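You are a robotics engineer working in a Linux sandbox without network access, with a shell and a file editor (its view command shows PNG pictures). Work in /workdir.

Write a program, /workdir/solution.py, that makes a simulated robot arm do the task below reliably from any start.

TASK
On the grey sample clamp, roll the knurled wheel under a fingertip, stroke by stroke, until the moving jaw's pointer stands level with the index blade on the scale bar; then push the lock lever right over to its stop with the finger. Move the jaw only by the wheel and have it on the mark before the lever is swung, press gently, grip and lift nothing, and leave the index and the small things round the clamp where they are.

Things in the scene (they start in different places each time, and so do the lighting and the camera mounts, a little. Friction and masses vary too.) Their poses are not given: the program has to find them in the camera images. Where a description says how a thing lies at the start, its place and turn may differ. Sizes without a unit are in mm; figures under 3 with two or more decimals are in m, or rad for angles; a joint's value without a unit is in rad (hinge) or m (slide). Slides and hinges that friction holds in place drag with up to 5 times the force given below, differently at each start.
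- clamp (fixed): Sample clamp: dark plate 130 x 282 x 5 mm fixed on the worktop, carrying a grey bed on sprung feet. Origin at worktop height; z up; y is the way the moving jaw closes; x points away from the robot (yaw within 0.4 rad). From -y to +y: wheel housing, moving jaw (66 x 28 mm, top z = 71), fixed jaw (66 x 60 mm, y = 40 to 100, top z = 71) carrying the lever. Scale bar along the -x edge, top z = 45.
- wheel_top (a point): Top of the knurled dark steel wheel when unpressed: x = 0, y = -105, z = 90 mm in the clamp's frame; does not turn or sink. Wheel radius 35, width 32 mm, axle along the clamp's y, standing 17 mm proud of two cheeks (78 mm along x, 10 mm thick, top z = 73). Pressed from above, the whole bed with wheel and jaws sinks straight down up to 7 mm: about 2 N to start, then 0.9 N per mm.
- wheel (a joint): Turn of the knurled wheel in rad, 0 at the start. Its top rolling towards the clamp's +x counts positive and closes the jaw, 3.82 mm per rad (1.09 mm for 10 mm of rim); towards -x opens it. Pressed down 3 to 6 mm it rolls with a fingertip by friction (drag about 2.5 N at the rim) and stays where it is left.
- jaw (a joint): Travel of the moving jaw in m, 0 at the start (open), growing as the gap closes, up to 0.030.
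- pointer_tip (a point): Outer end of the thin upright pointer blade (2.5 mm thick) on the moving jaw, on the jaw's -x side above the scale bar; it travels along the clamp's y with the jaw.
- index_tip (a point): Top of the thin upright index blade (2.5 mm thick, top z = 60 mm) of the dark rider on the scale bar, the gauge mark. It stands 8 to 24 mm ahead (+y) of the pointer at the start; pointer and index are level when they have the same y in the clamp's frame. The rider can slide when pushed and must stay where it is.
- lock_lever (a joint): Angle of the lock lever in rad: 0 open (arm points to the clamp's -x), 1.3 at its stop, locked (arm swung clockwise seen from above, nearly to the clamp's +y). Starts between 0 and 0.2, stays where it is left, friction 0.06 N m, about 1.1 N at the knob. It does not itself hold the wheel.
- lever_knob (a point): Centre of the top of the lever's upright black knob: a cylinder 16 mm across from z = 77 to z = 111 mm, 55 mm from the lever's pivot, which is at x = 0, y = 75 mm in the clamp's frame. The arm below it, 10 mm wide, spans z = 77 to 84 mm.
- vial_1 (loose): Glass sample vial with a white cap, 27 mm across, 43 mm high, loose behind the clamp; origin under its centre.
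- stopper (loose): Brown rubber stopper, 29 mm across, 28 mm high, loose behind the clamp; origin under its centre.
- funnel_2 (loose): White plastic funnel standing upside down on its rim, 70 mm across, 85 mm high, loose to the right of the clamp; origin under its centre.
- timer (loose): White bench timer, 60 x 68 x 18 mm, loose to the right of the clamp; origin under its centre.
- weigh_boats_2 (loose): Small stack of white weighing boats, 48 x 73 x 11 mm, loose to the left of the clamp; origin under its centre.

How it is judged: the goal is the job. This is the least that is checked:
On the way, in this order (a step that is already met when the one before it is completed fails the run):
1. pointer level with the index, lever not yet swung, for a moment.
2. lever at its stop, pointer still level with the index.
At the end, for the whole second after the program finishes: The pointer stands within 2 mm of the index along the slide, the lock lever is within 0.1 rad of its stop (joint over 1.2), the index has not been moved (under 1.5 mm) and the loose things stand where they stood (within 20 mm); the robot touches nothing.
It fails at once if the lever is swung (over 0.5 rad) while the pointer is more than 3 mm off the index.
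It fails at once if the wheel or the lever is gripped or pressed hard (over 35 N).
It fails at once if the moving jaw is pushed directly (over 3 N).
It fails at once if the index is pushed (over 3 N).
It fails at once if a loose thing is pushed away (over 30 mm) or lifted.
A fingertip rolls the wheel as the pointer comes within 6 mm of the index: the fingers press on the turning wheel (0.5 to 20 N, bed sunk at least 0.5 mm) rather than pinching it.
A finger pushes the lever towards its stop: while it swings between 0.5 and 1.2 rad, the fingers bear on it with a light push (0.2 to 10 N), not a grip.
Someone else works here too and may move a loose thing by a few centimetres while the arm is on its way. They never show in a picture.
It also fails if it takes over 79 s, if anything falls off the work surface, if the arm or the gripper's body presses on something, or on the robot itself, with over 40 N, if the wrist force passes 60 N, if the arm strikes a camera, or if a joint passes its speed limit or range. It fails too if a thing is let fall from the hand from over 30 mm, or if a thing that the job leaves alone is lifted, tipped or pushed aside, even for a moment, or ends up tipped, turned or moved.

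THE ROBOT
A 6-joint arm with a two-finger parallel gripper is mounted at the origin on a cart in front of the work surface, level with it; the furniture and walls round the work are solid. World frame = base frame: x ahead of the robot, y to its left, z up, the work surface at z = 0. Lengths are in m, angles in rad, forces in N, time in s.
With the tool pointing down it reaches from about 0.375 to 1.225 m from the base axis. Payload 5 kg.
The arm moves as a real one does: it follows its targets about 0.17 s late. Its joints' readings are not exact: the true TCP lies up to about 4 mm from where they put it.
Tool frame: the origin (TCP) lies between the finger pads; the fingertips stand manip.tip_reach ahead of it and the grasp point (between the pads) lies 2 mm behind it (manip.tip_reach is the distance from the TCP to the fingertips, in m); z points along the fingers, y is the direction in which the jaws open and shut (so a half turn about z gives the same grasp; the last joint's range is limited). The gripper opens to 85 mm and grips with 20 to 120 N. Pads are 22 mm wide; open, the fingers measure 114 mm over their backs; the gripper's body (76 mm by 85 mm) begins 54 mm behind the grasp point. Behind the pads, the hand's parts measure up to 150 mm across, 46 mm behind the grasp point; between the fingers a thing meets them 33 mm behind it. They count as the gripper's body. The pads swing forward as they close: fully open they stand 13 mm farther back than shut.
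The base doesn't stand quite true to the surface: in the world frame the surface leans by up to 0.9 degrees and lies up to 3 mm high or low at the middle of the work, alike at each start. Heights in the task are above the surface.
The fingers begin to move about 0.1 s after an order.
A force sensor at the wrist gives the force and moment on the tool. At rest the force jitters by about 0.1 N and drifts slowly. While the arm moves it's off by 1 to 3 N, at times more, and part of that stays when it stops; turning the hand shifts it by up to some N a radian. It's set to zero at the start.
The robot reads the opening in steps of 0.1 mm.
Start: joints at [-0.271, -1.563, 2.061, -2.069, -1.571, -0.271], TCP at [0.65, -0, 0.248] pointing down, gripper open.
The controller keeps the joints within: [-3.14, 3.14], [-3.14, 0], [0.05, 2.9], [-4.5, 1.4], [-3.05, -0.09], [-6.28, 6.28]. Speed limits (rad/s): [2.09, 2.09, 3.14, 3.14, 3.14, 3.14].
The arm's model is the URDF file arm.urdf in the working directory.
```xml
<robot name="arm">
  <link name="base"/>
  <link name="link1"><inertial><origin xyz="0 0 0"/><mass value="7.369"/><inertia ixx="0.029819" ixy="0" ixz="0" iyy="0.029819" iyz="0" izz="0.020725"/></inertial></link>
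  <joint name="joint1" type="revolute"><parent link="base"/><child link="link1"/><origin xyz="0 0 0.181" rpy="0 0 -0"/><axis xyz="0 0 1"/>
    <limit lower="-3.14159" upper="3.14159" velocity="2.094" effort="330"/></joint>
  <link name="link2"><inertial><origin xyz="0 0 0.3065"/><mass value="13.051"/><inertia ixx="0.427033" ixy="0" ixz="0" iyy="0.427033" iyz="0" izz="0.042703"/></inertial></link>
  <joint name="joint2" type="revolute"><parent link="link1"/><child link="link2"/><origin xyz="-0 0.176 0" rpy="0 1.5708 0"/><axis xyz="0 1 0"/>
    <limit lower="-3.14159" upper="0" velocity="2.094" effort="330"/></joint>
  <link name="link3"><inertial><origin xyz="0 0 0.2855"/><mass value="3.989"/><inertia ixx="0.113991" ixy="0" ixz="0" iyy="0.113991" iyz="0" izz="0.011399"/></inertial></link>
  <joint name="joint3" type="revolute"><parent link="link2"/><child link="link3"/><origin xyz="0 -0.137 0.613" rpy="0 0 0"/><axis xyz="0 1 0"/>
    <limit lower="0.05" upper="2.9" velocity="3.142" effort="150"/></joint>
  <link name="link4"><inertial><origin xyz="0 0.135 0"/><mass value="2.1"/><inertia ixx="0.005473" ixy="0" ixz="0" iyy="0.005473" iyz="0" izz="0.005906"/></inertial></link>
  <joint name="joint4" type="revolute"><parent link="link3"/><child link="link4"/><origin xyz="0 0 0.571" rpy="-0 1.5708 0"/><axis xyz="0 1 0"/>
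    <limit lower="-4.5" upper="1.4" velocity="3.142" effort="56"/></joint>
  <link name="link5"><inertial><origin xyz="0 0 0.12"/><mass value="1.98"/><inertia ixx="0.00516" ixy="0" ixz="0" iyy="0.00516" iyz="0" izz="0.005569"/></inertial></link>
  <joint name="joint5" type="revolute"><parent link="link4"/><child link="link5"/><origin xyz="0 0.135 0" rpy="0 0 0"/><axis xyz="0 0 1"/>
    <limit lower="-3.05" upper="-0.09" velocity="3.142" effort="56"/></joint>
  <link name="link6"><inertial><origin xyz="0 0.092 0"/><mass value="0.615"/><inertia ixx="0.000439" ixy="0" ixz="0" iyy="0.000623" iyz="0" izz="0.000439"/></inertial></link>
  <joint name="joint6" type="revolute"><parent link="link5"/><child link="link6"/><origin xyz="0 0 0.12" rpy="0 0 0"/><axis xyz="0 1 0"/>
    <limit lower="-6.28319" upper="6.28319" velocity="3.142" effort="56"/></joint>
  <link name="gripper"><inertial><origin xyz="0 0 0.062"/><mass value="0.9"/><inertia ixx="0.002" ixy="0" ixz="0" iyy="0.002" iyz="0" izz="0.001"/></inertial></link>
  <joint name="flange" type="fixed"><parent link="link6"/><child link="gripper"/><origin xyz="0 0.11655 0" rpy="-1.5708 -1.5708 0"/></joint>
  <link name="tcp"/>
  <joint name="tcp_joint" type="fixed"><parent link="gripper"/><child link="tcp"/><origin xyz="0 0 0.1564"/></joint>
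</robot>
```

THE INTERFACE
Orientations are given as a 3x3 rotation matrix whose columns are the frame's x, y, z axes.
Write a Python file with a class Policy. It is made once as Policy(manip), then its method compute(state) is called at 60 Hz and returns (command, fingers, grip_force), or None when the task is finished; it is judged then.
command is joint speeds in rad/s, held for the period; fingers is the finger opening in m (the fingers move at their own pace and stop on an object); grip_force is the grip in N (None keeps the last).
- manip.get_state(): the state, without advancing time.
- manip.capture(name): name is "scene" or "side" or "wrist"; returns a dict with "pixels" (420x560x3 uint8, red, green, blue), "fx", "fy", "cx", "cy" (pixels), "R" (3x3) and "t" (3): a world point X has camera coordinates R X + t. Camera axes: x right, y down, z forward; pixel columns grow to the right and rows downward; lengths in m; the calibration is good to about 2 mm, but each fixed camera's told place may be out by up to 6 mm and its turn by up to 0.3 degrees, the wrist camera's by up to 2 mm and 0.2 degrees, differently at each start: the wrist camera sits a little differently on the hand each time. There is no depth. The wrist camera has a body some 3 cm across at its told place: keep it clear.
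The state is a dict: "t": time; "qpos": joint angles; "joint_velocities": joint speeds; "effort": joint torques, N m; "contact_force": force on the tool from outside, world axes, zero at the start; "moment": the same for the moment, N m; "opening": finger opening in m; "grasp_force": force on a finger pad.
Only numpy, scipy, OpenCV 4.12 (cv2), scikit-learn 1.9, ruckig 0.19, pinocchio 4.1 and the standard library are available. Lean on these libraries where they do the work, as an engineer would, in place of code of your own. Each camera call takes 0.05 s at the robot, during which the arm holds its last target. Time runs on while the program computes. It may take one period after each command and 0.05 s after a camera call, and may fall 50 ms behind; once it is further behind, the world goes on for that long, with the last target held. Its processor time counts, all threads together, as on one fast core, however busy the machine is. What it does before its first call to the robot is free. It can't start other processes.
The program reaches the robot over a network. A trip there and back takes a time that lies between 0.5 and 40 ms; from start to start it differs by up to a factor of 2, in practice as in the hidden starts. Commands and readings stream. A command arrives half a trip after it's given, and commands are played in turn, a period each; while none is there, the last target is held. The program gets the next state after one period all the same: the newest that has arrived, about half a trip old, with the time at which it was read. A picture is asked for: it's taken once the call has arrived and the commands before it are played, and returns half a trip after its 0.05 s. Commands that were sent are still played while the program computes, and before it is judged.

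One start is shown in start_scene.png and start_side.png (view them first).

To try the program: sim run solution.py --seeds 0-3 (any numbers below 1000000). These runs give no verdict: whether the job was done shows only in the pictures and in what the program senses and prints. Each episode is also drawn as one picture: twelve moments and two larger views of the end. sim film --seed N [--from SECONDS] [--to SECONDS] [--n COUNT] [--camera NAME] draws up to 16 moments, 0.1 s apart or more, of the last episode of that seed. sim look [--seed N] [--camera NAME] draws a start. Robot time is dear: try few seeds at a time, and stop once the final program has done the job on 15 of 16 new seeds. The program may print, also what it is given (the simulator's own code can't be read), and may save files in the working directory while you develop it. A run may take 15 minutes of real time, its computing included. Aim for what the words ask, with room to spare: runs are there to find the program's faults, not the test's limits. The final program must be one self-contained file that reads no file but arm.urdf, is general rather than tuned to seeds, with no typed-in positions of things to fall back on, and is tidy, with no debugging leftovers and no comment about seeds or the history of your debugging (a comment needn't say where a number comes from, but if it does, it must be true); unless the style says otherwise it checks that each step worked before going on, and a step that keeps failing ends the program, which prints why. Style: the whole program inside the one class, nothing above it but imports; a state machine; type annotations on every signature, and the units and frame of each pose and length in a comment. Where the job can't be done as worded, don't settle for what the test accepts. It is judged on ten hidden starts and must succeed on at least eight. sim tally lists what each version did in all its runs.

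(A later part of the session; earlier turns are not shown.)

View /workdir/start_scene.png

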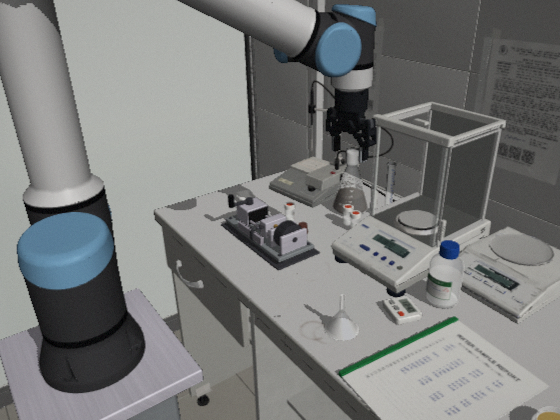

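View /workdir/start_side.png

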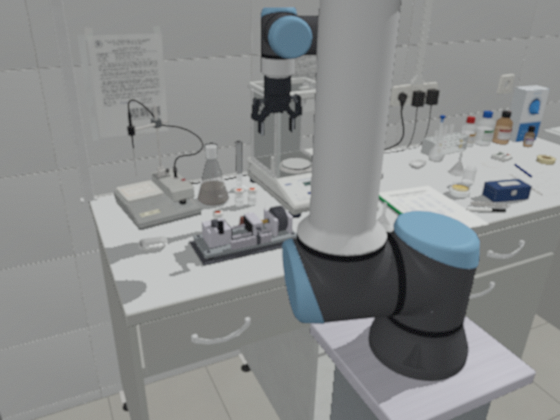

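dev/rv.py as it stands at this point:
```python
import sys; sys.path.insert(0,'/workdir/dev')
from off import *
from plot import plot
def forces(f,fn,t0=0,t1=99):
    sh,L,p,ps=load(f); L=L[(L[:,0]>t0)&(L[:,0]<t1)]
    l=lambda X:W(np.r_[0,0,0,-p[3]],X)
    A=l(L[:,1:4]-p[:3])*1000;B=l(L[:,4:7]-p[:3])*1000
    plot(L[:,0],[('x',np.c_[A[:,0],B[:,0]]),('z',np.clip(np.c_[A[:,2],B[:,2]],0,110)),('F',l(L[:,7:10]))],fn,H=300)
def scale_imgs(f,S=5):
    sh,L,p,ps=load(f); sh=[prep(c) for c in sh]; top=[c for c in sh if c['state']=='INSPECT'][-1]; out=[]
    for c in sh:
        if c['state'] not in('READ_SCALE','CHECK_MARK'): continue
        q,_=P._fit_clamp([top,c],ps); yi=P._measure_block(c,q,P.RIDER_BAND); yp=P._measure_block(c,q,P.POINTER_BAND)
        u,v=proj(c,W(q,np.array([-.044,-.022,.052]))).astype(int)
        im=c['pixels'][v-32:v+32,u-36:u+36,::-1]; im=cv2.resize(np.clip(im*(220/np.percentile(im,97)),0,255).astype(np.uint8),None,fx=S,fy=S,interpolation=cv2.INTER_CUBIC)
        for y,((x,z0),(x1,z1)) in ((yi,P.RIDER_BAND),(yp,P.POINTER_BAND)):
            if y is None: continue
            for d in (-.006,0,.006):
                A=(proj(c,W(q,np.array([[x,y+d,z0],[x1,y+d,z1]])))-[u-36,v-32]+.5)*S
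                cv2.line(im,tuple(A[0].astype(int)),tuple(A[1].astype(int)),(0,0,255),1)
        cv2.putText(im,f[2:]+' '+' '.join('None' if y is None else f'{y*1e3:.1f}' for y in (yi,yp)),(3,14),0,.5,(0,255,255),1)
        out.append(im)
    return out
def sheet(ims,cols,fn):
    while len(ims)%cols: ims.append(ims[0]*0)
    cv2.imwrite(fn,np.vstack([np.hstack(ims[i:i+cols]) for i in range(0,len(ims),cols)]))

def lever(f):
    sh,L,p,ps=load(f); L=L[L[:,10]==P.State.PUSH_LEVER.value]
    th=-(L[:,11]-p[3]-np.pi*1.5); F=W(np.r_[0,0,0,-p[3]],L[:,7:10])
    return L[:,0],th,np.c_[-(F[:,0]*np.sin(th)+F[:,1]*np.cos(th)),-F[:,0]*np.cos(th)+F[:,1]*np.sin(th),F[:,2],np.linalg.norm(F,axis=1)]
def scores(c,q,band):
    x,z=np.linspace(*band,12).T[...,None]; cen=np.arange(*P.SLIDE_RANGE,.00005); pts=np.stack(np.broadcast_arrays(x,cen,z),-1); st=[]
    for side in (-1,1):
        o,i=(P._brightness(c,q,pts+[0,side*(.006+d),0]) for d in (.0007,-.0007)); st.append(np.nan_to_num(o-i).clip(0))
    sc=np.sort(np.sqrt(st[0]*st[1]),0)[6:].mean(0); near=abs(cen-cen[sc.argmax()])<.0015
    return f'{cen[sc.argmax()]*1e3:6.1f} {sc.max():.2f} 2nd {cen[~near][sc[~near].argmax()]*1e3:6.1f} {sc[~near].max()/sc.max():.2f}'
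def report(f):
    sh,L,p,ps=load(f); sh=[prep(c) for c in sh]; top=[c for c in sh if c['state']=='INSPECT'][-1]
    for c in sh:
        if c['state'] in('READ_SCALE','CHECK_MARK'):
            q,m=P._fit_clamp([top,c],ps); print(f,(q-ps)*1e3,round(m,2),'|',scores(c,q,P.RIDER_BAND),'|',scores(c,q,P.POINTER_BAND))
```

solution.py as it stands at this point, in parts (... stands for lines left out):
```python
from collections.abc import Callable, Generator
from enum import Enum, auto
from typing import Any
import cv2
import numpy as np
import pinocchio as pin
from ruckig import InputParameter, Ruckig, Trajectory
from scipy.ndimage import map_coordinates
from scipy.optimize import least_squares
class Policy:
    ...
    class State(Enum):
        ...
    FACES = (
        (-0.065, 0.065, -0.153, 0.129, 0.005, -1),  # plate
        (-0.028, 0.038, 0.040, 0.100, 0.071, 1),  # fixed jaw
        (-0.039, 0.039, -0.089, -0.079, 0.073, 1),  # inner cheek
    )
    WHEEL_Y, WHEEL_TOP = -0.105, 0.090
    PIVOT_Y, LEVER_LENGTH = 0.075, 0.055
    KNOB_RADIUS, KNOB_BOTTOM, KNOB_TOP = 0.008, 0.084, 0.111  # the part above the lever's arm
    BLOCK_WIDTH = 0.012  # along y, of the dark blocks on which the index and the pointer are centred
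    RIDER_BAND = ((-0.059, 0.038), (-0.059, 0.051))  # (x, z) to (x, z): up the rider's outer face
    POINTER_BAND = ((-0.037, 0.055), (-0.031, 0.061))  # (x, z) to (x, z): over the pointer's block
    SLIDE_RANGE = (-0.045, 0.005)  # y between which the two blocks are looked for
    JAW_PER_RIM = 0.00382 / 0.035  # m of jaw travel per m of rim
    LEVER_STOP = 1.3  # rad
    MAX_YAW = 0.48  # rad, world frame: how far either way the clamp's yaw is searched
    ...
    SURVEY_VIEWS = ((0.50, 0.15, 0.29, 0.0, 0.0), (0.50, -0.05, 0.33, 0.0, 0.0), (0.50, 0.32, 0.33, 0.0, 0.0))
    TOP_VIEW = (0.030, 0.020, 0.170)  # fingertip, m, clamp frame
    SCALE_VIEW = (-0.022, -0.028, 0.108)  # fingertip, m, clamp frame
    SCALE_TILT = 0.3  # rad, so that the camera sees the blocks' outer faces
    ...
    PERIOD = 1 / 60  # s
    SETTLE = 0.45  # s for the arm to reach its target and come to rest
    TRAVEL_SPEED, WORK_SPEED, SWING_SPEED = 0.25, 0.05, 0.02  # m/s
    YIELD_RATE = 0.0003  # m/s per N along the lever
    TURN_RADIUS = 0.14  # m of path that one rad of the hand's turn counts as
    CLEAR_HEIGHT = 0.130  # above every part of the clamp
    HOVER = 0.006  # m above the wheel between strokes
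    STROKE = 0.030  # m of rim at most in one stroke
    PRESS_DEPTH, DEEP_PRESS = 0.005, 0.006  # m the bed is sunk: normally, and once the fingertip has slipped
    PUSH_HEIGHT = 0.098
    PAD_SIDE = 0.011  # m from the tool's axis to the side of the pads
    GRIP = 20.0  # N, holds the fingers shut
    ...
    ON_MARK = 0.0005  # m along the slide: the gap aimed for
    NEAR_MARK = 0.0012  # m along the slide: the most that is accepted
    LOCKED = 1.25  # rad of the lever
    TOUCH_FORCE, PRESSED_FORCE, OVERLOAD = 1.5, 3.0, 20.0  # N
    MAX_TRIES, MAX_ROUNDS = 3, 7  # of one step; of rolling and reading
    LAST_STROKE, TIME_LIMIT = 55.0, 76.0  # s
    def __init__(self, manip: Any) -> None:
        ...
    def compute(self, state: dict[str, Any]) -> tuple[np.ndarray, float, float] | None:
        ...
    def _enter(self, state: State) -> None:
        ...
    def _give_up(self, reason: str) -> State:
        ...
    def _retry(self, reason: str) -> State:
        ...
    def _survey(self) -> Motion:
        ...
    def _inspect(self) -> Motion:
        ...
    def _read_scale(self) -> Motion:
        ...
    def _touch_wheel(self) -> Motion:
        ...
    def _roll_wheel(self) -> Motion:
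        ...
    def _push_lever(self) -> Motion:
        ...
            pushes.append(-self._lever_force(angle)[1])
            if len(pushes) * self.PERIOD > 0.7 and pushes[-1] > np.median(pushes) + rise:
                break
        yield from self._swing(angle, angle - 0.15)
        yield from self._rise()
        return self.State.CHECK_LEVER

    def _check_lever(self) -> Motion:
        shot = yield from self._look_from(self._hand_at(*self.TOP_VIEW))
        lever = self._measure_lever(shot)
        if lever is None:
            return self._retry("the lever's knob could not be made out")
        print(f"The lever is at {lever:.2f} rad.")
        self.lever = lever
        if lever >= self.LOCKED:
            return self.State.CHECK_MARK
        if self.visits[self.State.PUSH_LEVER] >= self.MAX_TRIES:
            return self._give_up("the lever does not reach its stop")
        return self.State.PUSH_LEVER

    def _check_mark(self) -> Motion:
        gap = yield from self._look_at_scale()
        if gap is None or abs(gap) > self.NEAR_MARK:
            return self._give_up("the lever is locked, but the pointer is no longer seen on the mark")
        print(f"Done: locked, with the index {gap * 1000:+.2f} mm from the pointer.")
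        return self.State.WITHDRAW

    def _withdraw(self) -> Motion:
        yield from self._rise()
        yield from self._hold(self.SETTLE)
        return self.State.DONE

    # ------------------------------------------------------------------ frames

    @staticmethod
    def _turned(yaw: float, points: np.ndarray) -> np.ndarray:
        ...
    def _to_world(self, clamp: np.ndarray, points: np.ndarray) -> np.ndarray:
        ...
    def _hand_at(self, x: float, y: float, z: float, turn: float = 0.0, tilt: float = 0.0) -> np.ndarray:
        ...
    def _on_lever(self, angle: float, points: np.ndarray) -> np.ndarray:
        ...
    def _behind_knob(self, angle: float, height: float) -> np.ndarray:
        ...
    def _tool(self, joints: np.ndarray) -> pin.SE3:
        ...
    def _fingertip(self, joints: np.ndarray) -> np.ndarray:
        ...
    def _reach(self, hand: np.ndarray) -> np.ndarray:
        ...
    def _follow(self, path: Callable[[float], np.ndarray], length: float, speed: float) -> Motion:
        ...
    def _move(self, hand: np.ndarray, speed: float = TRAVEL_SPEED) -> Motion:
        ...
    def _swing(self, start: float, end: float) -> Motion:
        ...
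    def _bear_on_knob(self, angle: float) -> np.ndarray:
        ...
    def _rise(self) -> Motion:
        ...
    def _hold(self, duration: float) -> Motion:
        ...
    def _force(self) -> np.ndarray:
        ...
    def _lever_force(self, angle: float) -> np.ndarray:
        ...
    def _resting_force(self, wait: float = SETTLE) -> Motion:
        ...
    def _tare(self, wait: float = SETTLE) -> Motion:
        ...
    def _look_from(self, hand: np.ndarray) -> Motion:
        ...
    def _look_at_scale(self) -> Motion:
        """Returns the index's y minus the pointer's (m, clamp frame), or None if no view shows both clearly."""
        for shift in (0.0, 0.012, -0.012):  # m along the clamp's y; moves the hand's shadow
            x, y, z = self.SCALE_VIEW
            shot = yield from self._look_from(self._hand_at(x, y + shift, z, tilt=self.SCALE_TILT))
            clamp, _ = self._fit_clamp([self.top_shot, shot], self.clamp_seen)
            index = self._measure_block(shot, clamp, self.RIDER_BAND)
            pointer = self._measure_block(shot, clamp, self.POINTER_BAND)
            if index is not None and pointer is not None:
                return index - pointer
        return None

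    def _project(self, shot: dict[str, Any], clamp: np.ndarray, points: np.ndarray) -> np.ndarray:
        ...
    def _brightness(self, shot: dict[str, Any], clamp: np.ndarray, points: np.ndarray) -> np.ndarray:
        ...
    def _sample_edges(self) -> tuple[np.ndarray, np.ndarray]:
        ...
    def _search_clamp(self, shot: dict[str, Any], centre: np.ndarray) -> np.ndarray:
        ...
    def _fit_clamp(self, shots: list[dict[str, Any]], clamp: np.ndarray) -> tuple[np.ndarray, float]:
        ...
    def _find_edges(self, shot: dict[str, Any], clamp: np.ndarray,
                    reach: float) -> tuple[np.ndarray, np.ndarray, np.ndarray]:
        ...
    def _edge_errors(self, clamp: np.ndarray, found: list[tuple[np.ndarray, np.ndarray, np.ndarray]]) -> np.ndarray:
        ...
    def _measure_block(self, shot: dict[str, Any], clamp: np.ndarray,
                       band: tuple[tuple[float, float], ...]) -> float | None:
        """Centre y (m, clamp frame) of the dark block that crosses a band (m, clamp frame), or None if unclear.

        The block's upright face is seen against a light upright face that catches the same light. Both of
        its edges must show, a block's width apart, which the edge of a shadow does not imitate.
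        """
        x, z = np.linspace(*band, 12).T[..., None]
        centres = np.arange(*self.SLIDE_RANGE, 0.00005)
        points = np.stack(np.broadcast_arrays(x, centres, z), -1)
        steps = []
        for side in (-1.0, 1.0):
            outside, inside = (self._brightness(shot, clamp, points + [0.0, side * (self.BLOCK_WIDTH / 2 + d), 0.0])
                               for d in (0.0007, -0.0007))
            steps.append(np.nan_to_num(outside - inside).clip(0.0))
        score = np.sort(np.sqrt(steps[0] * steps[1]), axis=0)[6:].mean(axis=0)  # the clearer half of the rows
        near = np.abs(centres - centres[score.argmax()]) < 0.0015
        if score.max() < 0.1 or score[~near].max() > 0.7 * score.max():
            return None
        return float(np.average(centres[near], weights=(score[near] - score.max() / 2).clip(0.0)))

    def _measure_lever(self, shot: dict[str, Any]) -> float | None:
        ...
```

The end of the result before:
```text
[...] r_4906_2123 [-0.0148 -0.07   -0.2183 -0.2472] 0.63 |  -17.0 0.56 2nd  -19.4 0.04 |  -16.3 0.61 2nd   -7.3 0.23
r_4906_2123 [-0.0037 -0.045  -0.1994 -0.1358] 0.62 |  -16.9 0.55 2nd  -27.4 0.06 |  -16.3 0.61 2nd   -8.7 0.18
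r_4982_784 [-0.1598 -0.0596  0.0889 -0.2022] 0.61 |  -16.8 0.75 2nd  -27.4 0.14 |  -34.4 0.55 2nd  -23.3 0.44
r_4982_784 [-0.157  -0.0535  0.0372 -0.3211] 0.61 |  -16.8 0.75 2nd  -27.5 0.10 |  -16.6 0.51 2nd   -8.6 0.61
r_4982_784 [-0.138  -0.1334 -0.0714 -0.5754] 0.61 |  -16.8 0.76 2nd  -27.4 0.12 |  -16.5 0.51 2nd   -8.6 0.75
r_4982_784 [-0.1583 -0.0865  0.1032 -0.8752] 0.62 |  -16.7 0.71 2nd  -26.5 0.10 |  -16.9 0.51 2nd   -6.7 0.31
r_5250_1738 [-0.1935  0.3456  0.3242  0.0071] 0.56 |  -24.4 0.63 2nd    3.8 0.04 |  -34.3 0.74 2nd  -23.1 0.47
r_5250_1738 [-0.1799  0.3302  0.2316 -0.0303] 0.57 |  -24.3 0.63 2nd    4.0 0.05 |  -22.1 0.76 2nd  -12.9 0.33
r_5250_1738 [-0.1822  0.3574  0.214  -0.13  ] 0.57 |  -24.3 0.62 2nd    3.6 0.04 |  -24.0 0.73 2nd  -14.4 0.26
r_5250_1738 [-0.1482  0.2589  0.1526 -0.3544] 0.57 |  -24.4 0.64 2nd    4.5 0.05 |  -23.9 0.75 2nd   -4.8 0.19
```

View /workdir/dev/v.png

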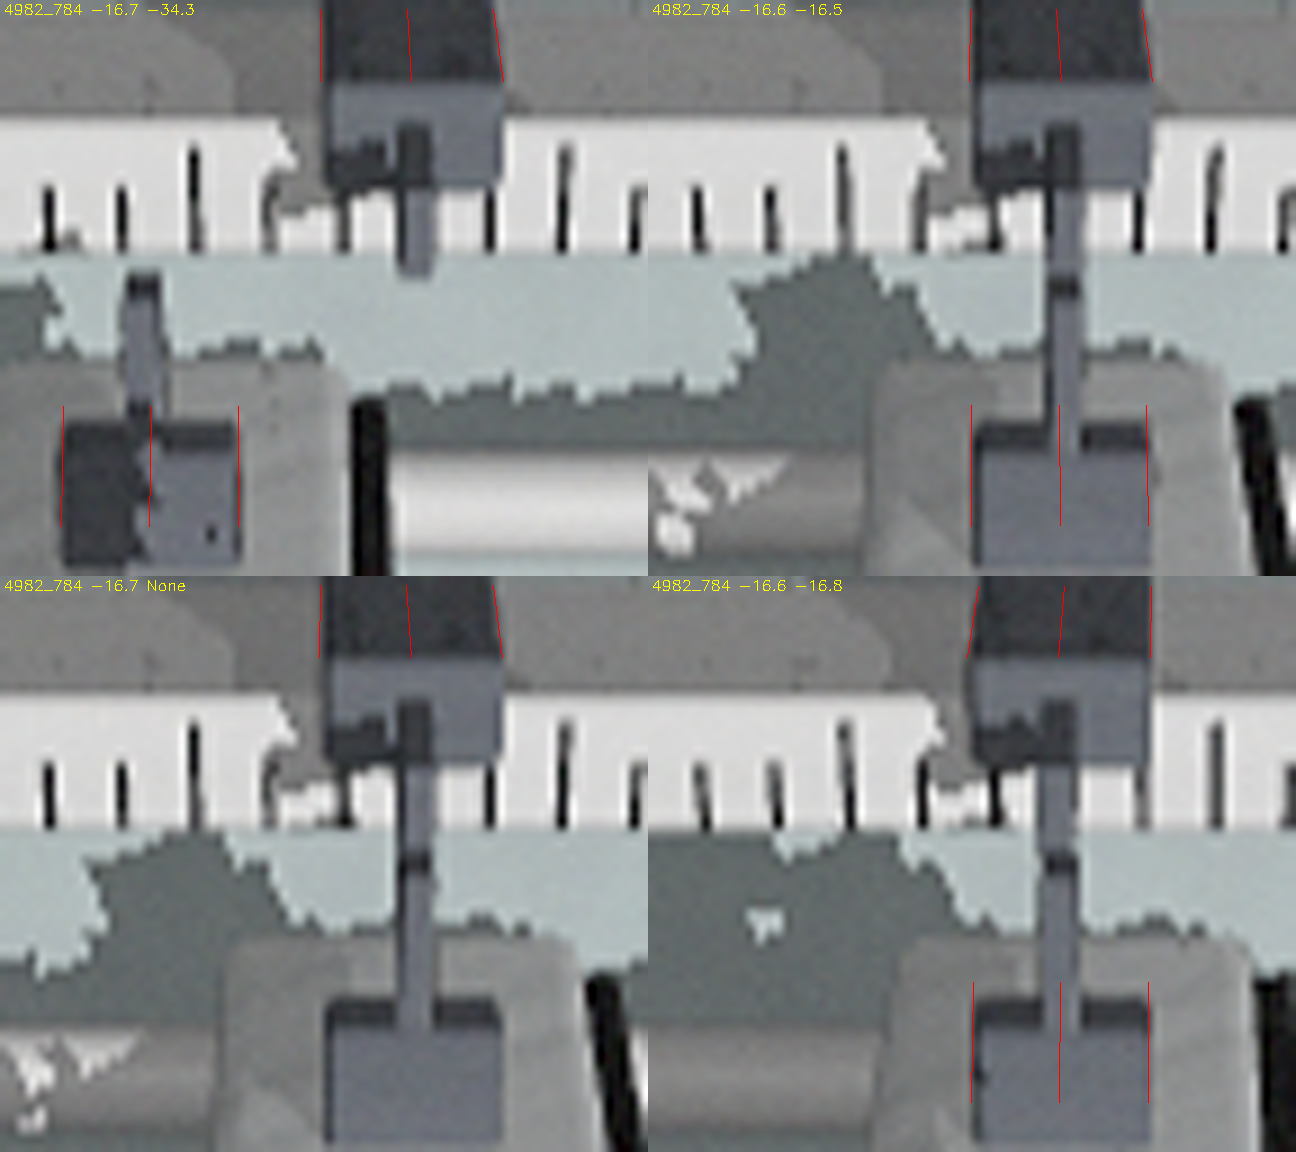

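```bash
cd /workdir && python3 - <<'E'
s=open('solution.py').read()
a="""        score = np.sort(np.sqrt(steps[0] * steps[1]), axis=0)[6:].mean(axis=0)  # the clearer half of the rows
"""
b="""        weaker = 2 * steps[0] * steps[1] / (steps[0] + steps[1] + 1e-6)  # harmonic mean: the weaker edge rules
        score = np.sort(weaker, axis=0)[6:].mean(axis=0)  # the clearer half of the rows
"""
assert a in s
s=s.replace(a,b).replace("steps.append(np.nan_to_num(outside - inside).clip(0.0))","steps.append(np.nan_to_num(outside - inside).clip(0.0, 0.8))")
open('solution.py','w').write(s)
r=open('dev/rv.py').read()
r=r.replace("np.sqrt(st[0]*st[1])","2*st[0]*st[1]/(st[0]+st[1]+1e-6)").replace(".clip(0))",".clip(0,.8))")
r=r.replace("print(f,(q-ps)*1e3,round(m,2),","print(f,[None if y is None else round(y*1e3,2) for y in (P._measure_block(c,q,b) for b in (P.RIDER_BAND,P.POINTER_BAND))],round(m,2),")
open('dev/rv.py','w').write(r)
E
python3 - <<'E'
import sys,glob,os; sys.path.insert(0,'/workdir/dev')
from rv import *
for f in sorted(glob.glob('dev/data/r_*'),key=os.path.getmtime): report(os.path.basename(f)[:-4])
E
```

```text
r_5244_1741 [-24.42, -34.16] 0.58 |  -24.3 0.64 2nd    3.3 0.04 |  -34.1 0.73 2nd  -23.3 0.21
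r_5244_1741 [-24.45, -24.2] 0.58 |  -24.4 0.65 2nd    4.4 0.04 |  -24.3 0.75 2nd  -13.8 0.10
r_5244_1741 [-24.36, -24.09] 0.58 |  -24.2 0.63 2nd    4.3 0.05 |  -24.2 0.74 2nd  -13.7 0.10
r_4945_2240 [-25.33, -34.43] 0.66 |  -25.2 0.76 2nd  -29.1 0.09 |  -34.4 0.67 2nd  -23.6 0.35
r_4945_2240 [-25.24, -25.09] 0.66 |  -25.1 0.72 2nd  -27.7 0.08 |  -25.2 0.67 2nd  -14.4 0.17
r_4945_2240 [-25.4, -25.22] 0.66 |  -25.2 0.77 2nd  -27.7 0.07 |  -25.3 0.68 2nd  -14.6 0.22
r_4906_2123 [-16.72, -34.53] 0.63 |  -16.8 0.54 2nd  -29.7 0.04 |  -34.6 0.63 2nd  -23.5 0.26
r_4906_2123 [-16.75, -16.5] 0.63 |  -17.0 0.56 2nd  -12.6 0.04 |  -16.3 0.61 2nd   -9.1 0.16
r_4906_2123 [-16.73, -16.5] 0.62 |  -16.9 0.54 2nd  -27.3 0.05 |  -16.3 0.61 2nd   -8.9 0.17
r_4982_784 [-16.7, -34.32] 0.61 |  -16.8 0.74 2nd  -27.4 0.13 |  -34.4 0.54 2nd  -40.8 0.38
r_4982_784 [-16.64, -16.5] 0.61 |  -16.8 0.74 2nd  -25.8 0.08 |  -16.6 0.51 2nd   -8.7 0.60
r_4982_784 [-16.67, -16.46] 0.61 |  -16.8 0.74 2nd  -27.4 0.11 |  -16.5 0.51 2nd   -8.6 0.67
r_4982_784 [-16.58, -16.74] 0.62 |  -16.7 0.70 2nd  -26.5 0.09 |  -16.9 0.50 2nd  -23.4 0.18
r_5250_1738 [-24.29, -34.1] 0.56 |  -24.4 0.63 2nd    3.5 0.04 |  -34.3 0.74 2nd  -22.9 0.29
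r_5250_1738 [-24.17, -22.29] 0.57 |  -24.3 0.63 2nd  -27.4 0.04 |  -22.1 0.75 2nd  -12.9 0.15
r_5250_1738 [-24.2, -24.16] 0.57 |  -24.3 0.62 2nd  -32.7 0.04 |  -24.0 0.73 2nd  -13.4 0.13
r_5250_1738 [-24.23, -24.14] 0.57 |  -24.4 0.64 2nd    4.4 0.04 |  -23.9 0.75 2nd  -13.4 0.12
```

```bash
cd /workdir && python3 - <<'E'
s=open('solution.py').read()
a=s[s.index("            outside, inside = (self._brightness(shot, clamp, points + [0.0, side"):s.index("        weaker = ")]
b="""            outside, *inside = (self._brightness(shot, clamp, points + [0.0, side * (self.BLOCK_WIDTH / 2 + d), 0.0])
                                for d in (0.0007, -0.0007, -0.0022, -0.0037))
            steps.append(np.nan_to_num(outside - np.max(inside, axis=0)).clip(0.0, 0.8))
"""
s=s.replace(a,b)
s=s.replace("""        its edges must show, a block's width apart, which the edge of a shadow does not imitate.
""","""        its edges must show, a block's width apart and dark well inwards, unlike a shadow's edge or a thin line.
""")
open('solution.py','w').write(s)
r=open('dev/rv.py').read()
r=r.replace("o,i=(","o,*i=(").replace("(.0007,-.0007)","(.0007,-.0007,-.0022,-.0037)").replace("(o-i)","(o-np.max(i,0))")
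open('dev/rv.py','w').write(r)
E
python3 - <<'E'
import sys,glob,os; sys.path.insert(0,'/workdir/dev')
from rv import *
for f in sorted(glob.glob('dev/data/r_*'),key=os.path.getmtime): report(os.path.basename(f)[:-4])
E
awk 'length>120' solution.py; sed -n 14,135p solution.py
```

```text
r_5244_1741 [-24.41, -34.17] 0.58 |  -24.3 0.60 2nd    3.5 0.02 |  -34.1 0.67 2nd  -13.9 0.02
r_5244_1741 [-24.44, -24.19] 0.58 |  -24.3 0.59 2nd  -21.9 0.02 |  -24.3 0.69 2nd  -18.2 0.02
r_5244_1741 [-24.35, -24.08] 0.58 |  -24.2 0.59 2nd    4.5 0.02 |  -24.2 0.69 2nd   -0.7 0.03
r_4945_2240 [-25.34, -34.45] 0.66 |  -25.3 0.64 2nd  -28.9 0.04 |  -34.4 0.62 2nd  -10.6 0.04
r_4945_2240 [-25.24, -25.09] 0.66 |  -25.3 0.65 2nd  -27.7 0.05 |  -25.2 0.62 2nd   -8.3 0.03
r_4945_2240 [-25.4, -25.21] 0.66 |  -25.3 0.65 2nd  -29.5 0.04 |  -25.3 0.62 2nd  -33.0 0.03
r_4906_2123 [-16.72, -34.51] 0.63 |  -16.6 0.49 2nd  -20.5 0.02 |  -34.6 0.57 2nd  -42.1 0.08
r_4906_2123 [-16.73, -16.52] 0.63 |  -16.7 0.50 2nd  -29.8 0.02 |  -16.3 0.57 2nd    1.2 0.05
r_4906_2123 [-16.73, -16.52] 0.62 |  -16.6 0.50 2nd  -24.4 0.02 |  -16.3 0.57 2nd    0.9 0.05
r_4982_784 [-16.7, -34.37] 0.61 |  -16.7 0.62 2nd  -23.1 0.04 |  -34.4 0.51 2nd  -40.7 0.19
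r_4982_784 [-16.61, -16.45] 0.61 |  -16.7 0.61 2nd  -23.5 0.05 |  -16.3 0.42 2nd  -29.5 0.05
r_4982_784 [-16.68, -16.41] 0.61 |  -16.7 0.64 2nd  -22.4 0.04 |  -16.2 0.42 2nd  -12.3 0.08
r_4982_784 [-16.6, -16.71] 0.62 |  -16.8 0.63 2nd  -23.7 0.03 |  -16.6 0.41 2nd  -32.5 0.02
r_5250_1738 [-24.28, -34.09] 0.56 |  -24.3 0.58 2nd  -19.0 0.01 |  -34.3 0.69 2nd  -27.6 0.02
r_5250_1738 [-24.18, -22.3] 0.57 |  -24.3 0.59 2nd    4.8 0.02 |  -22.2 0.69 2nd   -4.1 0.02
r_5250_1738 [-24.21, -24.17] 0.57 |  -24.2 0.58 2nd    3.4 0.02 |  -24.0 0.69 2nd  -42.5 0.02
r_5250_1738 [-24.23, -24.14] 0.57 |  -24.3 0.59 2nd  -10.8 0.02 |  -23.9 0.70 2nd   -5.0 0.01
    """Rolls the sample clamp's wheel until the pointer is on the index, then pushes the lock lever over.

    The fingers stay shut and act as one fingertip. A state machine runs the job: each state is a generator
    that yields one joint target per period and returns the next state.

    Lengths are in m, angles in rad, forces in N, times in s.
    World frame: the robot's base. Clamp frame: origin on the worktop, z up, y the way the jaw closes.
    A clamp pose is (x, y, z, yaw) of the clamp frame in the world frame.
    A hand pose is (x, y, z, yaw, tilt) of the fingertip in the world frame. At yaw = tilt = 0 the fingers
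    point down and the camera is on their +x side; a positive tilt leans the wrist towards the camera's side.
    """

    class State(Enum):
        SURVEY = auto()
        INSPECT = auto()
        READ_SCALE = auto()
        TOUCH_WHEEL = auto()
        ROLL_WHEEL = auto()
        PUSH_LEVER = auto()
        CHECK_LEVER = auto()
        CHECK_MARK = auto()
        WITHDRAW = auto()
        DONE = auto()

    Motion = Generator[np.ndarray, None, Any]  # yields joint targets, rad

    # The clamp: m, clamp frame. Flat faces are (x0, x1, y0, y1, z, +1 if lighter than their surround else -1).
    FACES = (
        (-0.065, 0.065, -0.153, 0.129, 0.005, -1),  # plate
        (-0.028, 0.038, 0.040, 0.100, 0.071, 1),  # fixed jaw
        (-0.039, 0.039, -0.089, -0.079, 0.073, 1),  # inner cheek
    )
    WHEEL_Y, WHEEL_TOP = -0.105, 0.090
    PIVOT_Y, LEVER_LENGTH = 0.075, 0.055
    KNOB_RADIUS, KNOB_BOTTOM, KNOB_TOP = 0.008, 0.084, 0.111  # the part above the lever's arm
    BLOCK_WIDTH = 0.012  # along y, of the dark blocks on which the index and the pointer are centred
    RIDER_BAND = ((-0.059, 0.038), (-0.059, 0.051))  # (x, z) to (x, z): up the rider's outer face
    POINTER_BAND = ((-0.037, 0.055), (-0.031, 0.061))  # (x, z) to (x, z): over the pointer's block
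    SLIDE_RANGE = (-0.045, 0.005)  # y between which the two blocks are looked for
    JAW_PER_RIM = 0.00382 / 0.035  # m of jaw travel per m of rim
    LEVER_STOP = 1.3  # rad
    MAX_YAW = 0.48  # rad, world frame: how far either way the clamp's yaw is searched

    # Viewpoints. The survey ones are hand poses (m, rad, world frame) that overlook the front of the worktop.
    SURVEY_VIEWS = ((0.50, 0.15, 0.29, 0.0, 0.0), (0.50, -0.05, 0.33, 0.0, 0.0), (0.50, 0.32, 0.33, 0.0, 0.0))
    TOP_VIEW = (0.030, 0.020, 0.170)  # fingertip, m, clamp frame
    SCALE_VIEW = (-0.022, -0.028, 0.108)  # fingertip, m, clamp frame
    SCALE_TILT = 0.3  # rad, so that the camera sees the blocks' outer faces

    # Motion. Heights are those of the fingertip, m, clamp frame.
    PERIOD = 1 / 60  # s
    SETTLE = 0.45  # s for the arm to reach its target and come to rest
    TRAVEL_SPEED, WORK_SPEED, SWING_SPEED = 0.25, 0.05, 0.02  # m/s
    YIELD_RATE = 0.0003  # m/s per N along the lever
    TURN_RADIUS = 0.14  # m of path that one rad of the hand's turn counts as
    CLEAR_HEIGHT = 0.130  # above every part of the clamp
    HOVER = 0.006  # m above the wheel between strokes
    STROKE = 0.030  # m of rim at most in one stroke
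    PRESS_DEPTH, DEEP_PRESS = 0.005, 0.006  # m the bed is sunk: normally, and once the fingertip has slipped
    PUSH_HEIGHT = 0.098
    PAD_SIDE = 0.011  # m from the tool's axis to the side of the pads
    GRIP = 20.0  # N, holds the fingers shut

    # Checks.
    ON_MARK = 0.0005  # m along the slide: the gap aimed for
    NEAR_MARK = 0.0012  # m along the slide: the most that is accepted
    LOCKED = 1.25  # rad of the lever
    TOUCH_FORCE, PRESSED_FORCE, OVERLOAD = 1.5, 3.0, 20.0  # N
    MAX_TRIES, MAX_ROUNDS = 3, 7  # of one step; of rolling and reading
    LAST_STROKE, TIME_LIMIT = 55.0, 76.0  # s

    def __init__(self, manip: Any) -> None:
        cv2.setNumThreads(1)
        self.manip = manip
        self.model = pin.buildModelFromUrdf("arm.urdf")
        self.data = self.model.createData()
        self.tcp = self.model.getFrameId("tcp")
        self.edge_points, self.edge_normals = self._sample_edges()  # m and unit vectors, clamp frame

        self.sensed = manip.get_state()
        self.target = np.array(self.sensed["qpos"])  # joint target, rad
        _, tilt, yaw = pin.rpy.matrixToRpy(self._tool(self.target).rotation)
        self.hand = np.r_[self._fingertip(self.target), yaw, tilt]  # commanded hand pose
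        self.force_zero = np.zeros(3)  # N, world frame

        self.clamp = np.zeros(4)  # clamp pose that the hand works to
        self.clamp_seen = np.zeros(4)  # clamp pose as the camera sees it with the hand turned round
        self.top_shot: dict[str, Any] = {}
        self.lever = 0.0  # rad
        self.give = 0.0  # m that the finger has yielded outwards along the lever
        self.gap = 0.0  # m, index's y minus pointer's y, clamp frame
        self.wheel_top: float | None = None  # m, clamp frame: fingertip height at first touch
        self.depth = self.PRESS_DEPTH  # m
        self.rolled = 0.0  # m of rim stroked since the last reading
        self.traction = 1.0  # share of a stroke that the wheel follows
        self.stalls = 0
        self.visits = dict.fromkeys(self.State, 0)

        self.handlers = {
            self.State.SURVEY: self._survey,
            self.State.INSPECT: self._inspect,
            self.State.READ_SCALE: self._read_scale,
            self.State.TOUCH_WHEEL: self._touch_wheel,
            self.State.ROLL_WHEEL: self._roll_wheel,
            self.State.PUSH_LEVER: self._push_lever,
            self.State.CHECK_LEVER: self._check_lever,
            self.State.CHECK_MARK: self._check_mark,
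            self.State.WITHDRAW: self._withdraw,
        }
        self._enter(self.State.SURVEY)

    # ------------------------------------------------------------------ state machine

    def compute(self, state: dict[str, Any]) -> tuple[np.ndarray, float, float] | None:
        self.sensed = state
        if self.state not in (self.State.WITHDRAW, self.State.DONE):
            if np.linalg.norm(self._force()) > self.OVERLOAD:
                self._enter(self._give_up(f"over {self.OVERLOAD:.0f} N on the hand"))
            elif state["t"] > self.TIME_LIMIT:
                self._enter(self._give_up("out of time"))
        while self.state is not self.State.DONE:
            try:
```

```bash
cd /workdir && python3 - <<'E'
s=open('solution.py').read()
def rep(a,b):
    global s
    assert s.count(a)==1,(s.count(a),a); s=s.replace(a,b)
rep("""        self.wheel_top: float""","""        self.index_readings: list[float] = []  # index's y at each reading, m, clamp frame
        self.wheel_top: float""")
rep("""                return index - pointer
""","""                self.index_readings.append(index)
                return index - pointer
""")
rep("""        print(f"Done: locked, with the index {gap * 1000:+.2f} mm from the pointer.")
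""","""        moved = abs(self.index_readings[-1] - self.index_readings[0])  # m along the slide
        if moved > self.NEAR_MARK:
            return self._give_up(f"the index has moved by {moved * 1000:.1f} mm")
        print(f"Done: locked, the index {gap * 1000:+.2f} mm from the pointer, {moved * 1000:.2f} mm from its start.")
""")
rep("""    def _check_lever(self) -> Motion:
""","""    def _check_lever(self) -> Motion:
        \"\"\"Looks whether the lever is at its stop, and has it pushed again if not.\"\"\"
""")
rep("""    def _check_mark(self) -> Motion:
""","""    def _check_mark(self) -> Motion:
        \"\"\"Looks whether the pointer is still on the index, and the index still where it was.\"\"\"
""")
rep("""    def _withdraw(self) -> Motion:
""","""    def _withdraw(self) -> Motion:
        \"\"\"Ends the run, done or given up, with the hand at rest clear of the clamp.\"\"\"
""")
rep("    PUSH_HEIGHT = 0.098\n","    PUSH_HEIGHT = 0.098  # beside the knob, well above the lever's arm\n")
open('solution.py','w').write(s)
E
awk 'length>120' solution.py; sim run solution.py --seeds 100-105
```

```text
seed 100: ran (54.41 s, 1.03 s of it while the program computed)
  peaks (forces smoothed over 0.04 s; joint_speed as a share of its limit): {'wrist_N': 8.16, 'joint_speed': 0.57}
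  printed:
    The index is +23.78 mm from the pointer.
    The index is -0.21 mm from the pointer.
    The lever is at 1.33 rad.
    Done: locked, the index -0.23 mm from the pointer, 0.12 mm from its start.
seed 101: ran (41.83 s, 1.04 s of it while the program computed)
  peaks (forces smoothed over 0.04 s; joint_speed as a share of its limit): {'wrist_N': 7.74, 'joint_speed': 0.58}
  printed:
    The index is +12.93 mm from the pointer.
    The index is -0.28 mm from the pointer.
    The lever is at 1.32 rad.
    Done: locked, the index -0.29 mm from the pointer, 0.01 mm from its start.
seed 102: ran (52.34 s, 1.06 s of it while the program computed)
  peaks (forces smoothed over 0.04 s; joint_speed as a share of its limit): {'wrist_N': 8.44, 'joint_speed': 0.56}
  printed:
    The index is +19.13 mm from the pointer.
    The index is -0.53 mm from the pointer.
    The index is -0.08 mm from the pointer.
    The lever is at 1.32 rad.
    Done: locked, the index -0.06 mm from the pointer, 0.02 mm from its start.
seed 103: ran (50.65 s, 0.91 s of it while the program computed)
  peaks (forces smoothed over 0.04 s; joint_speed as a share of its limit): {'wrist_N': 9.13, 'joint_speed': 0.58}
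  printed:
    The index is +21.91 mm from the pointer.
    The index is -0.37 mm from the pointer.
    The lever is at 1.31 rad.
    Done: locked, the index -0.40 mm from the pointer, 0.02 mm from its start.
seed 104: ran (44.03 s, 1.04 s of it while the program computed)
  peaks (forces smoothed over 0.04 s; joint_speed as a share of its limit): {'wrist_N': 7.91, 'joint_speed': 0.56}
  printed:
    The index is +14.34 mm from the pointer.
    The index is -0.42 mm from the pointer.
    The lever is at 1.32 rad.
    Done: locked, the index -0.34 mm from the pointer, 0.03 mm from its start.
seed 105: ran (47.43 s, 1.02 s of it while the program computed)
  peaks (forces smoothed over 0.04 s; joint_speed as a share of its limit): {'wrist_N': 7.68, 'joint_speed': 0.55}
  printed:
    The index is +18.96 mm from the pointer.
    The index is -0.44 mm from the pointer.
    The lever is at 1.32 rad.
    Done: locked, the index -0.51 mm from the pointer, 0.08 mm from its start.
seed 100 drawn, picture: /workdir/pics/film_19_100.png
seed 101 drawn, picture: /workdir/pics/film_19_101.png
seed 102 drawn, picture: /workdir/pics/film_19_102.png
seed 103 drawn, picture: /workdir/pics/film_19_103.png
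seed 104 drawn, picture: /workdir/pics/film_19_104.png
seed 105 drawn, picture: /workdir/pics/film_19_105.png
6 run
```

```bash
cd /workdir && sim run solution.py --seeds 106-110 | grep -v drawn
```

View /workdir/pics/film_19_103.png

```text
seed 106: ran (52.87 s, 1.02 s of it while the program computed)
  peaks (forces smoothed over 0.04 s; joint_speed as a share of its limit): {'wrist_N': 7.74, 'joint_speed': 0.54}
  printed:
    The index is +23.79 mm from the pointer.
    The index is -0.50 mm from the pointer.
    The lever is at 1.32 rad.
    Done: locked, the index -0.50 mm from the pointer, 0.04 mm from its start.
seed 107: ran (44.95 s, 1.01 s of it while the program computed)
  peaks (forces smoothed over 0.04 s; joint_speed as a share of its limit): {'wrist_N': 7.8, 'joint_speed': 0.57}
  printed:
    The index is +16.11 mm from the pointer.
    The index is -0.46 mm from the pointer.
    The lever is at 1.32 rad.
    Done: locked, the index -0.43 mm from the pointer, 0.03 mm from its start.
seed 108: ran (44.08 s, 1.03 s of it while the program computed)
  peaks (forces smoothed over 0.04 s; joint_speed as a share of its limit): {'wrist_N': 7.78, 'joint_speed': 0.56}
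  printed:
    The index is +13.89 mm from the pointer.
    The index is -0.11 mm from the pointer.
    The lever is at 1.32 rad.
    Done: locked, the index -0.12 mm from the pointer, 0.02 mm from its start.
seed 109: ran (47.0 s, 0.98 s of it while the program computed)
  peaks (forces smoothed over 0.04 s; joint_speed as a share of its limit): {'wrist_N': 7.8, 'joint_speed': 0.56}
  printed:
    The index is +17.82 mm from the pointer.
    The index is -0.41 mm from the pointer.
    The lever is at 1.33 rad.
    Done: locked, the index -0.40 mm from the pointer, 0.01 mm from its start.
seed 110: ran (41.43 s, 1.01 s of it while the program computed)
  peaks (forces smoothed over 0.04 s; joint_speed as a share of its limit): {'wrist_N': 7.73, 'joint_speed': 0.57}
  printed:
    The index is +12.07 mm from the pointer.
    The index is -0.22 mm from the pointer.
    The lever is at 1.32 rad.
    Done: locked, the index -0.26 mm from the pointer, 0.05 mm from its start.
5 run
```

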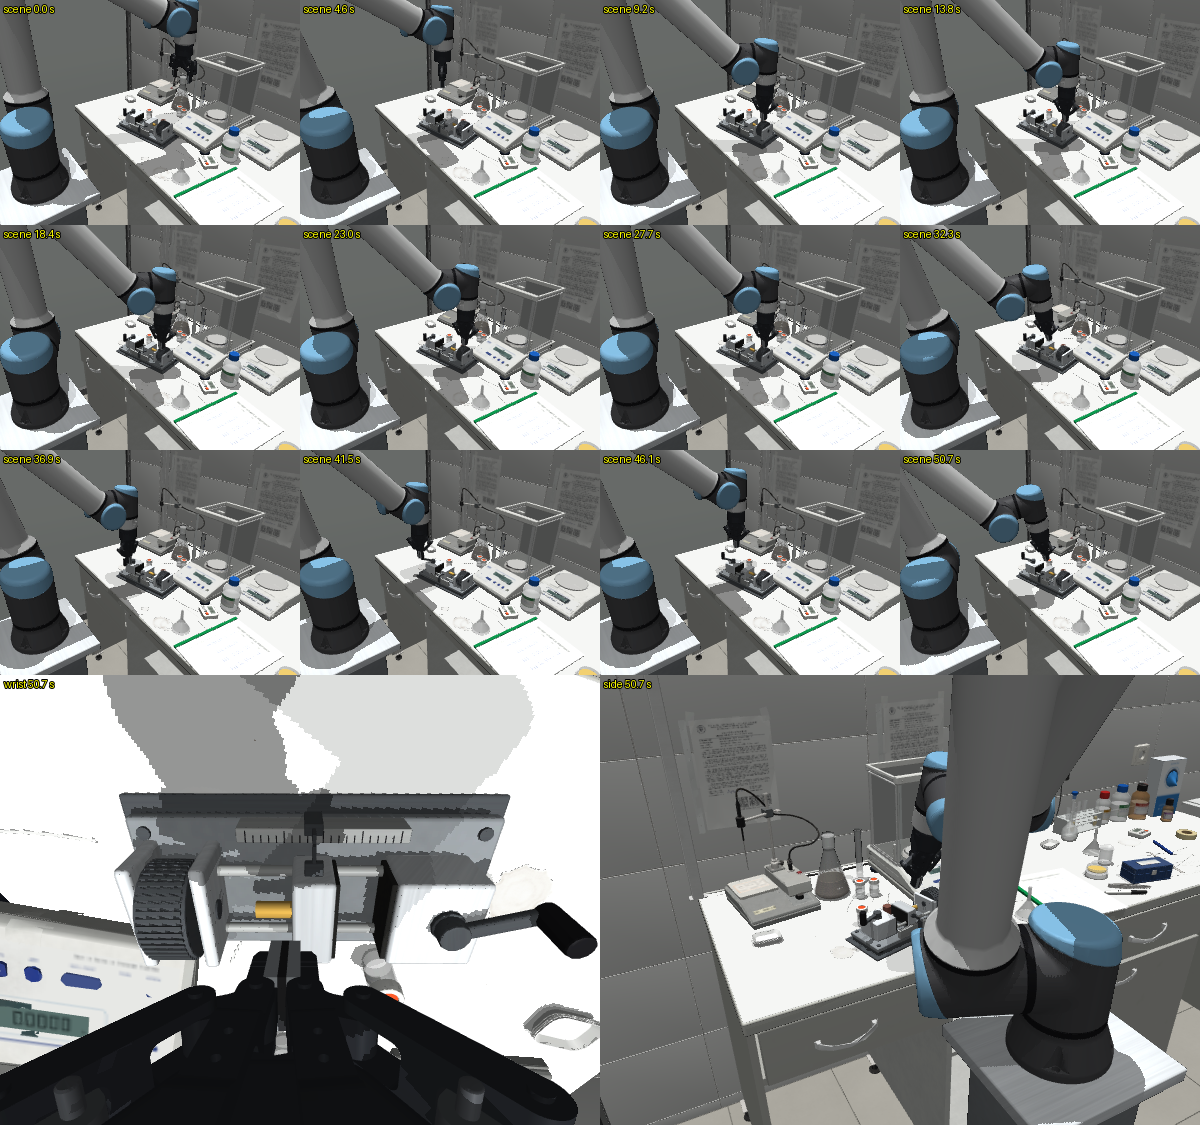

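```bash
cd /workdir && sim run solution.py --seeds 111-115 | grep -v drawn; sim tally; python3 - <<'E'
import cv2,glob,numpy as np
A=[];B=[]
for s in range(100,116):
    im=cv2.imread(glob.glob(f'pics/film_*_{s}.png')[0])
    c=im[775:985,180:600]; c=np.clip(c*(235/np.percentile(c[30:110,40:200],97)),0,255).astype(np.uint8); cv2.putText(c,str(s),(3,15),0,.55,(0,0,255),2); A.append(c)
    b=np.hstack([im[80:200,90:240],im[530:650,990:1140]]); b=cv2.resize(b,None,fx=1.4,fy=1.4,interpolation=cv2.INTER_CUBIC); cv2.putText(b,str(s),(3,15),0,.55,(0,0,255),2); B.append(b)
g=lambda L:np.vstack([np.hstack(L[i:i+4]) for i in range(0,16,4)])
cv2.imwrite('dev/v.png',g(A)); cv2.imwrite('dev/f.png',g(B))
E
```

View /workdir/dev/v.png

View /workdir/dev/f.png

```text
seed 111: ran (50.21 s, 0.83 s of it while the program computed)
  peaks (forces smoothed over 0.04 s; joint_speed as a share of its limit): {'wrist_N': 7.7, 'joint_speed': 0.55}
  printed:
    The index is +20.50 mm from the pointer.
    The index is -0.32 mm from the pointer.
    The lever is at 1.33 rad.
    Done: locked, the index -0.41 mm from the pointer, 0.01 mm from its start.
seed 112: ran (38.88 s, 1.02 s of it while the program computed)
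  peaks (forces smoothed over 0.04 s; joint_speed as a share of its limit): {'wrist_N': 9.06, 'joint_speed': 0.54}
  printed:
    The index is +9.36 mm from the pointer.
    The index is -0.11 mm from the pointer.
    The lever is at 1.32 rad.
    Done: locked, the index -0.14 mm from the pointer, 0.04 mm from its start.
seed 113: ran (44.32 s, 0.99 s of it while the program computed)
  peaks (forces smoothed over 0.04 s; joint_speed as a share of its limit): {'wrist_N': 7.84, 'joint_speed': 0.58}
  printed:
    The index is +15.61 mm from the pointer.
    The index is -0.28 mm from the pointer.
    The lever is at 1.32 rad.
    Done: locked, the index -0.25 mm from the pointer, 0.00 mm from its start.
seed 114: ran (40.99 s, 0.88 s of it while the program computed)
  peaks (forces smoothed over 0.04 s; joint_speed as a share of its limit): {'wrist_N': 9.22, 'joint_speed': 0.59}
  printed:
    The index is +10.11 mm from the pointer.
    The index is -0.11 mm from the pointer.
    The lever is at 1.32 rad.
    Done: locked, the index -0.02 mm from the pointer, 0.06 mm from its start.
seed 115: ran (38.71 s, 0.88 s of it while the program computed)
  peaks (forces smoothed over 0.04 s; joint_speed as a share of its limit): {'wrist_N': 7.79, 'joint_speed': 0.56}
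  printed:
    The index is +8.31 mm from the pointer.
    The index is -0.04 mm from the pointer.
    The lever is at 1.33 rad.
    Done: locked, the index +0.01 mm from the pointer, 0.05 mm from its start.
5 run
version 1, dev/p0.py: 1 runs, on seeds 0; peak wrist force 0 N, highest fall 0 mm, largest shift of a thing to be left alone 0 mm
version 2, dev/p1.py: 3 runs, on seeds 0-2; peak wrist force 1 N, highest fall 0 mm, largest shift of a thing to be left alone 0 mm
version 3, dev/p2.py: 1 runs, on seeds 1; peak wrist force 7 N, highest fall 0 mm, largest shift of a thing to be left alone 0 mm
version 4, dev/p2.py: 1 runs, on seeds 1; peak wrist force 8 N, highest fall 0 mm, largest shift of a thing to be left alone 0 mm
version 5, dev/t.py: 1 runs, on seeds 2; peak wrist force 10 N, highest fall 0 mm, largest shift of a thing to be left alone 0 mm
version 6, dev/t.py: 4 runs, on seeds 2-5; peak wrist force 10 N, highest fall 0 mm, largest shift of a thing to be left alone 0 mm
version 7, dev/t.py: 1 runs, on seeds 2; peak wrist force 8 N, highest fall 0 mm, largest shift of a thing to be left alone 0 mm
version 8, dev/t2.py: 1 runs, on seeds 3; peak wrist force 10 N, highest fall 0 mm, largest shift of a thing to be left alone 0 mm
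version 9, solution.py as it stands: 16 runs, on seeds 100-115; peak wrist force 9 N, highest fall 0 mm, largest shift of a thing to be left alone 0 mm
```

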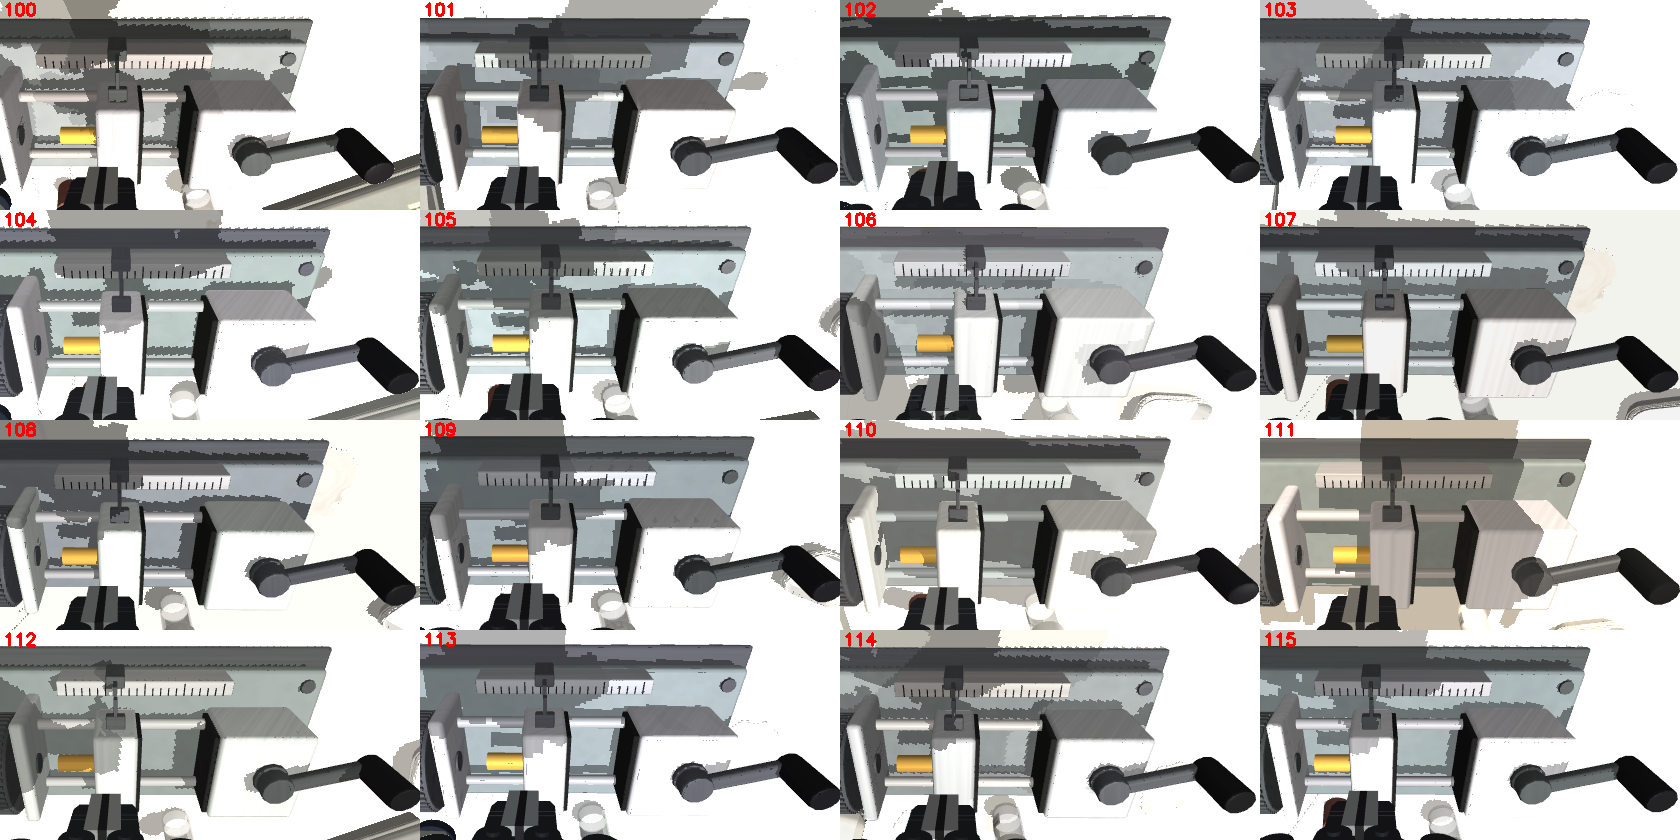

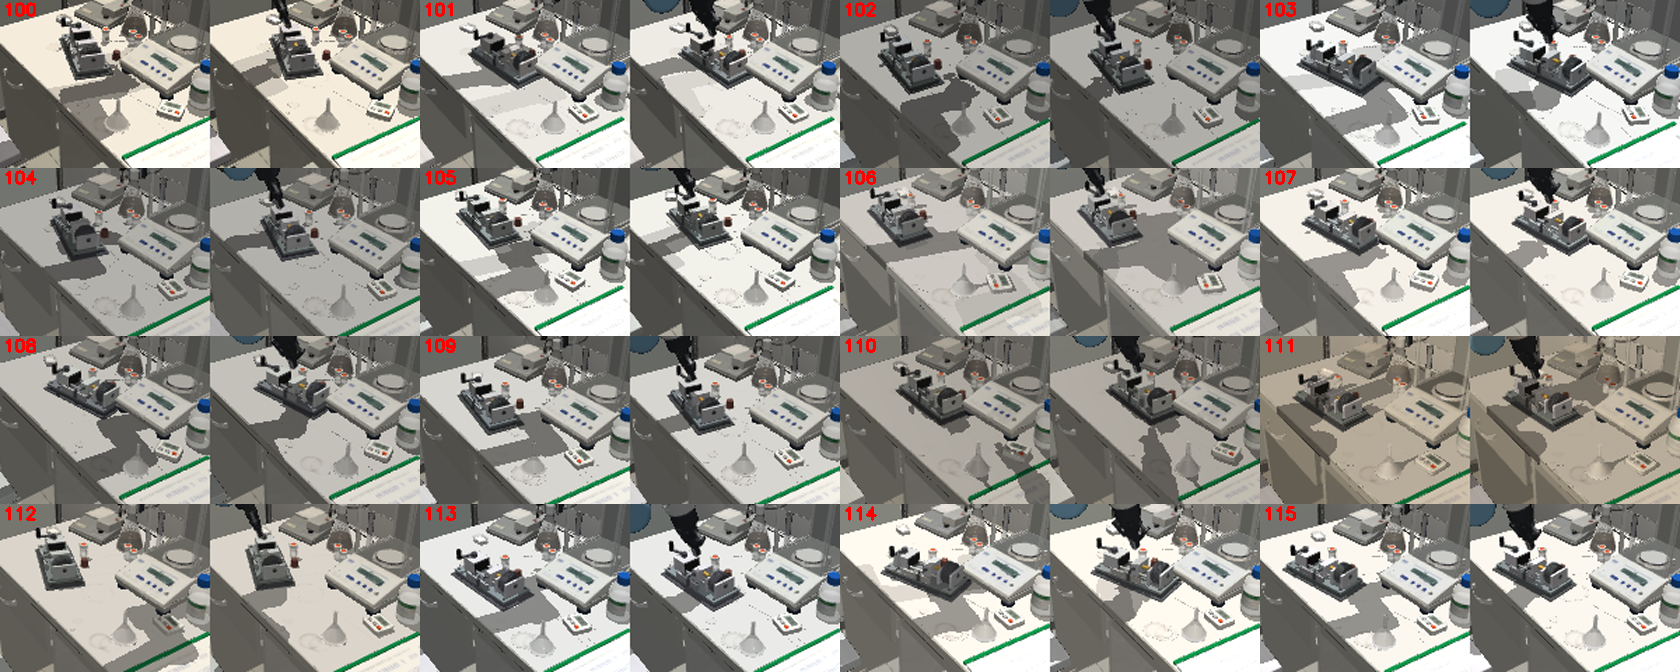

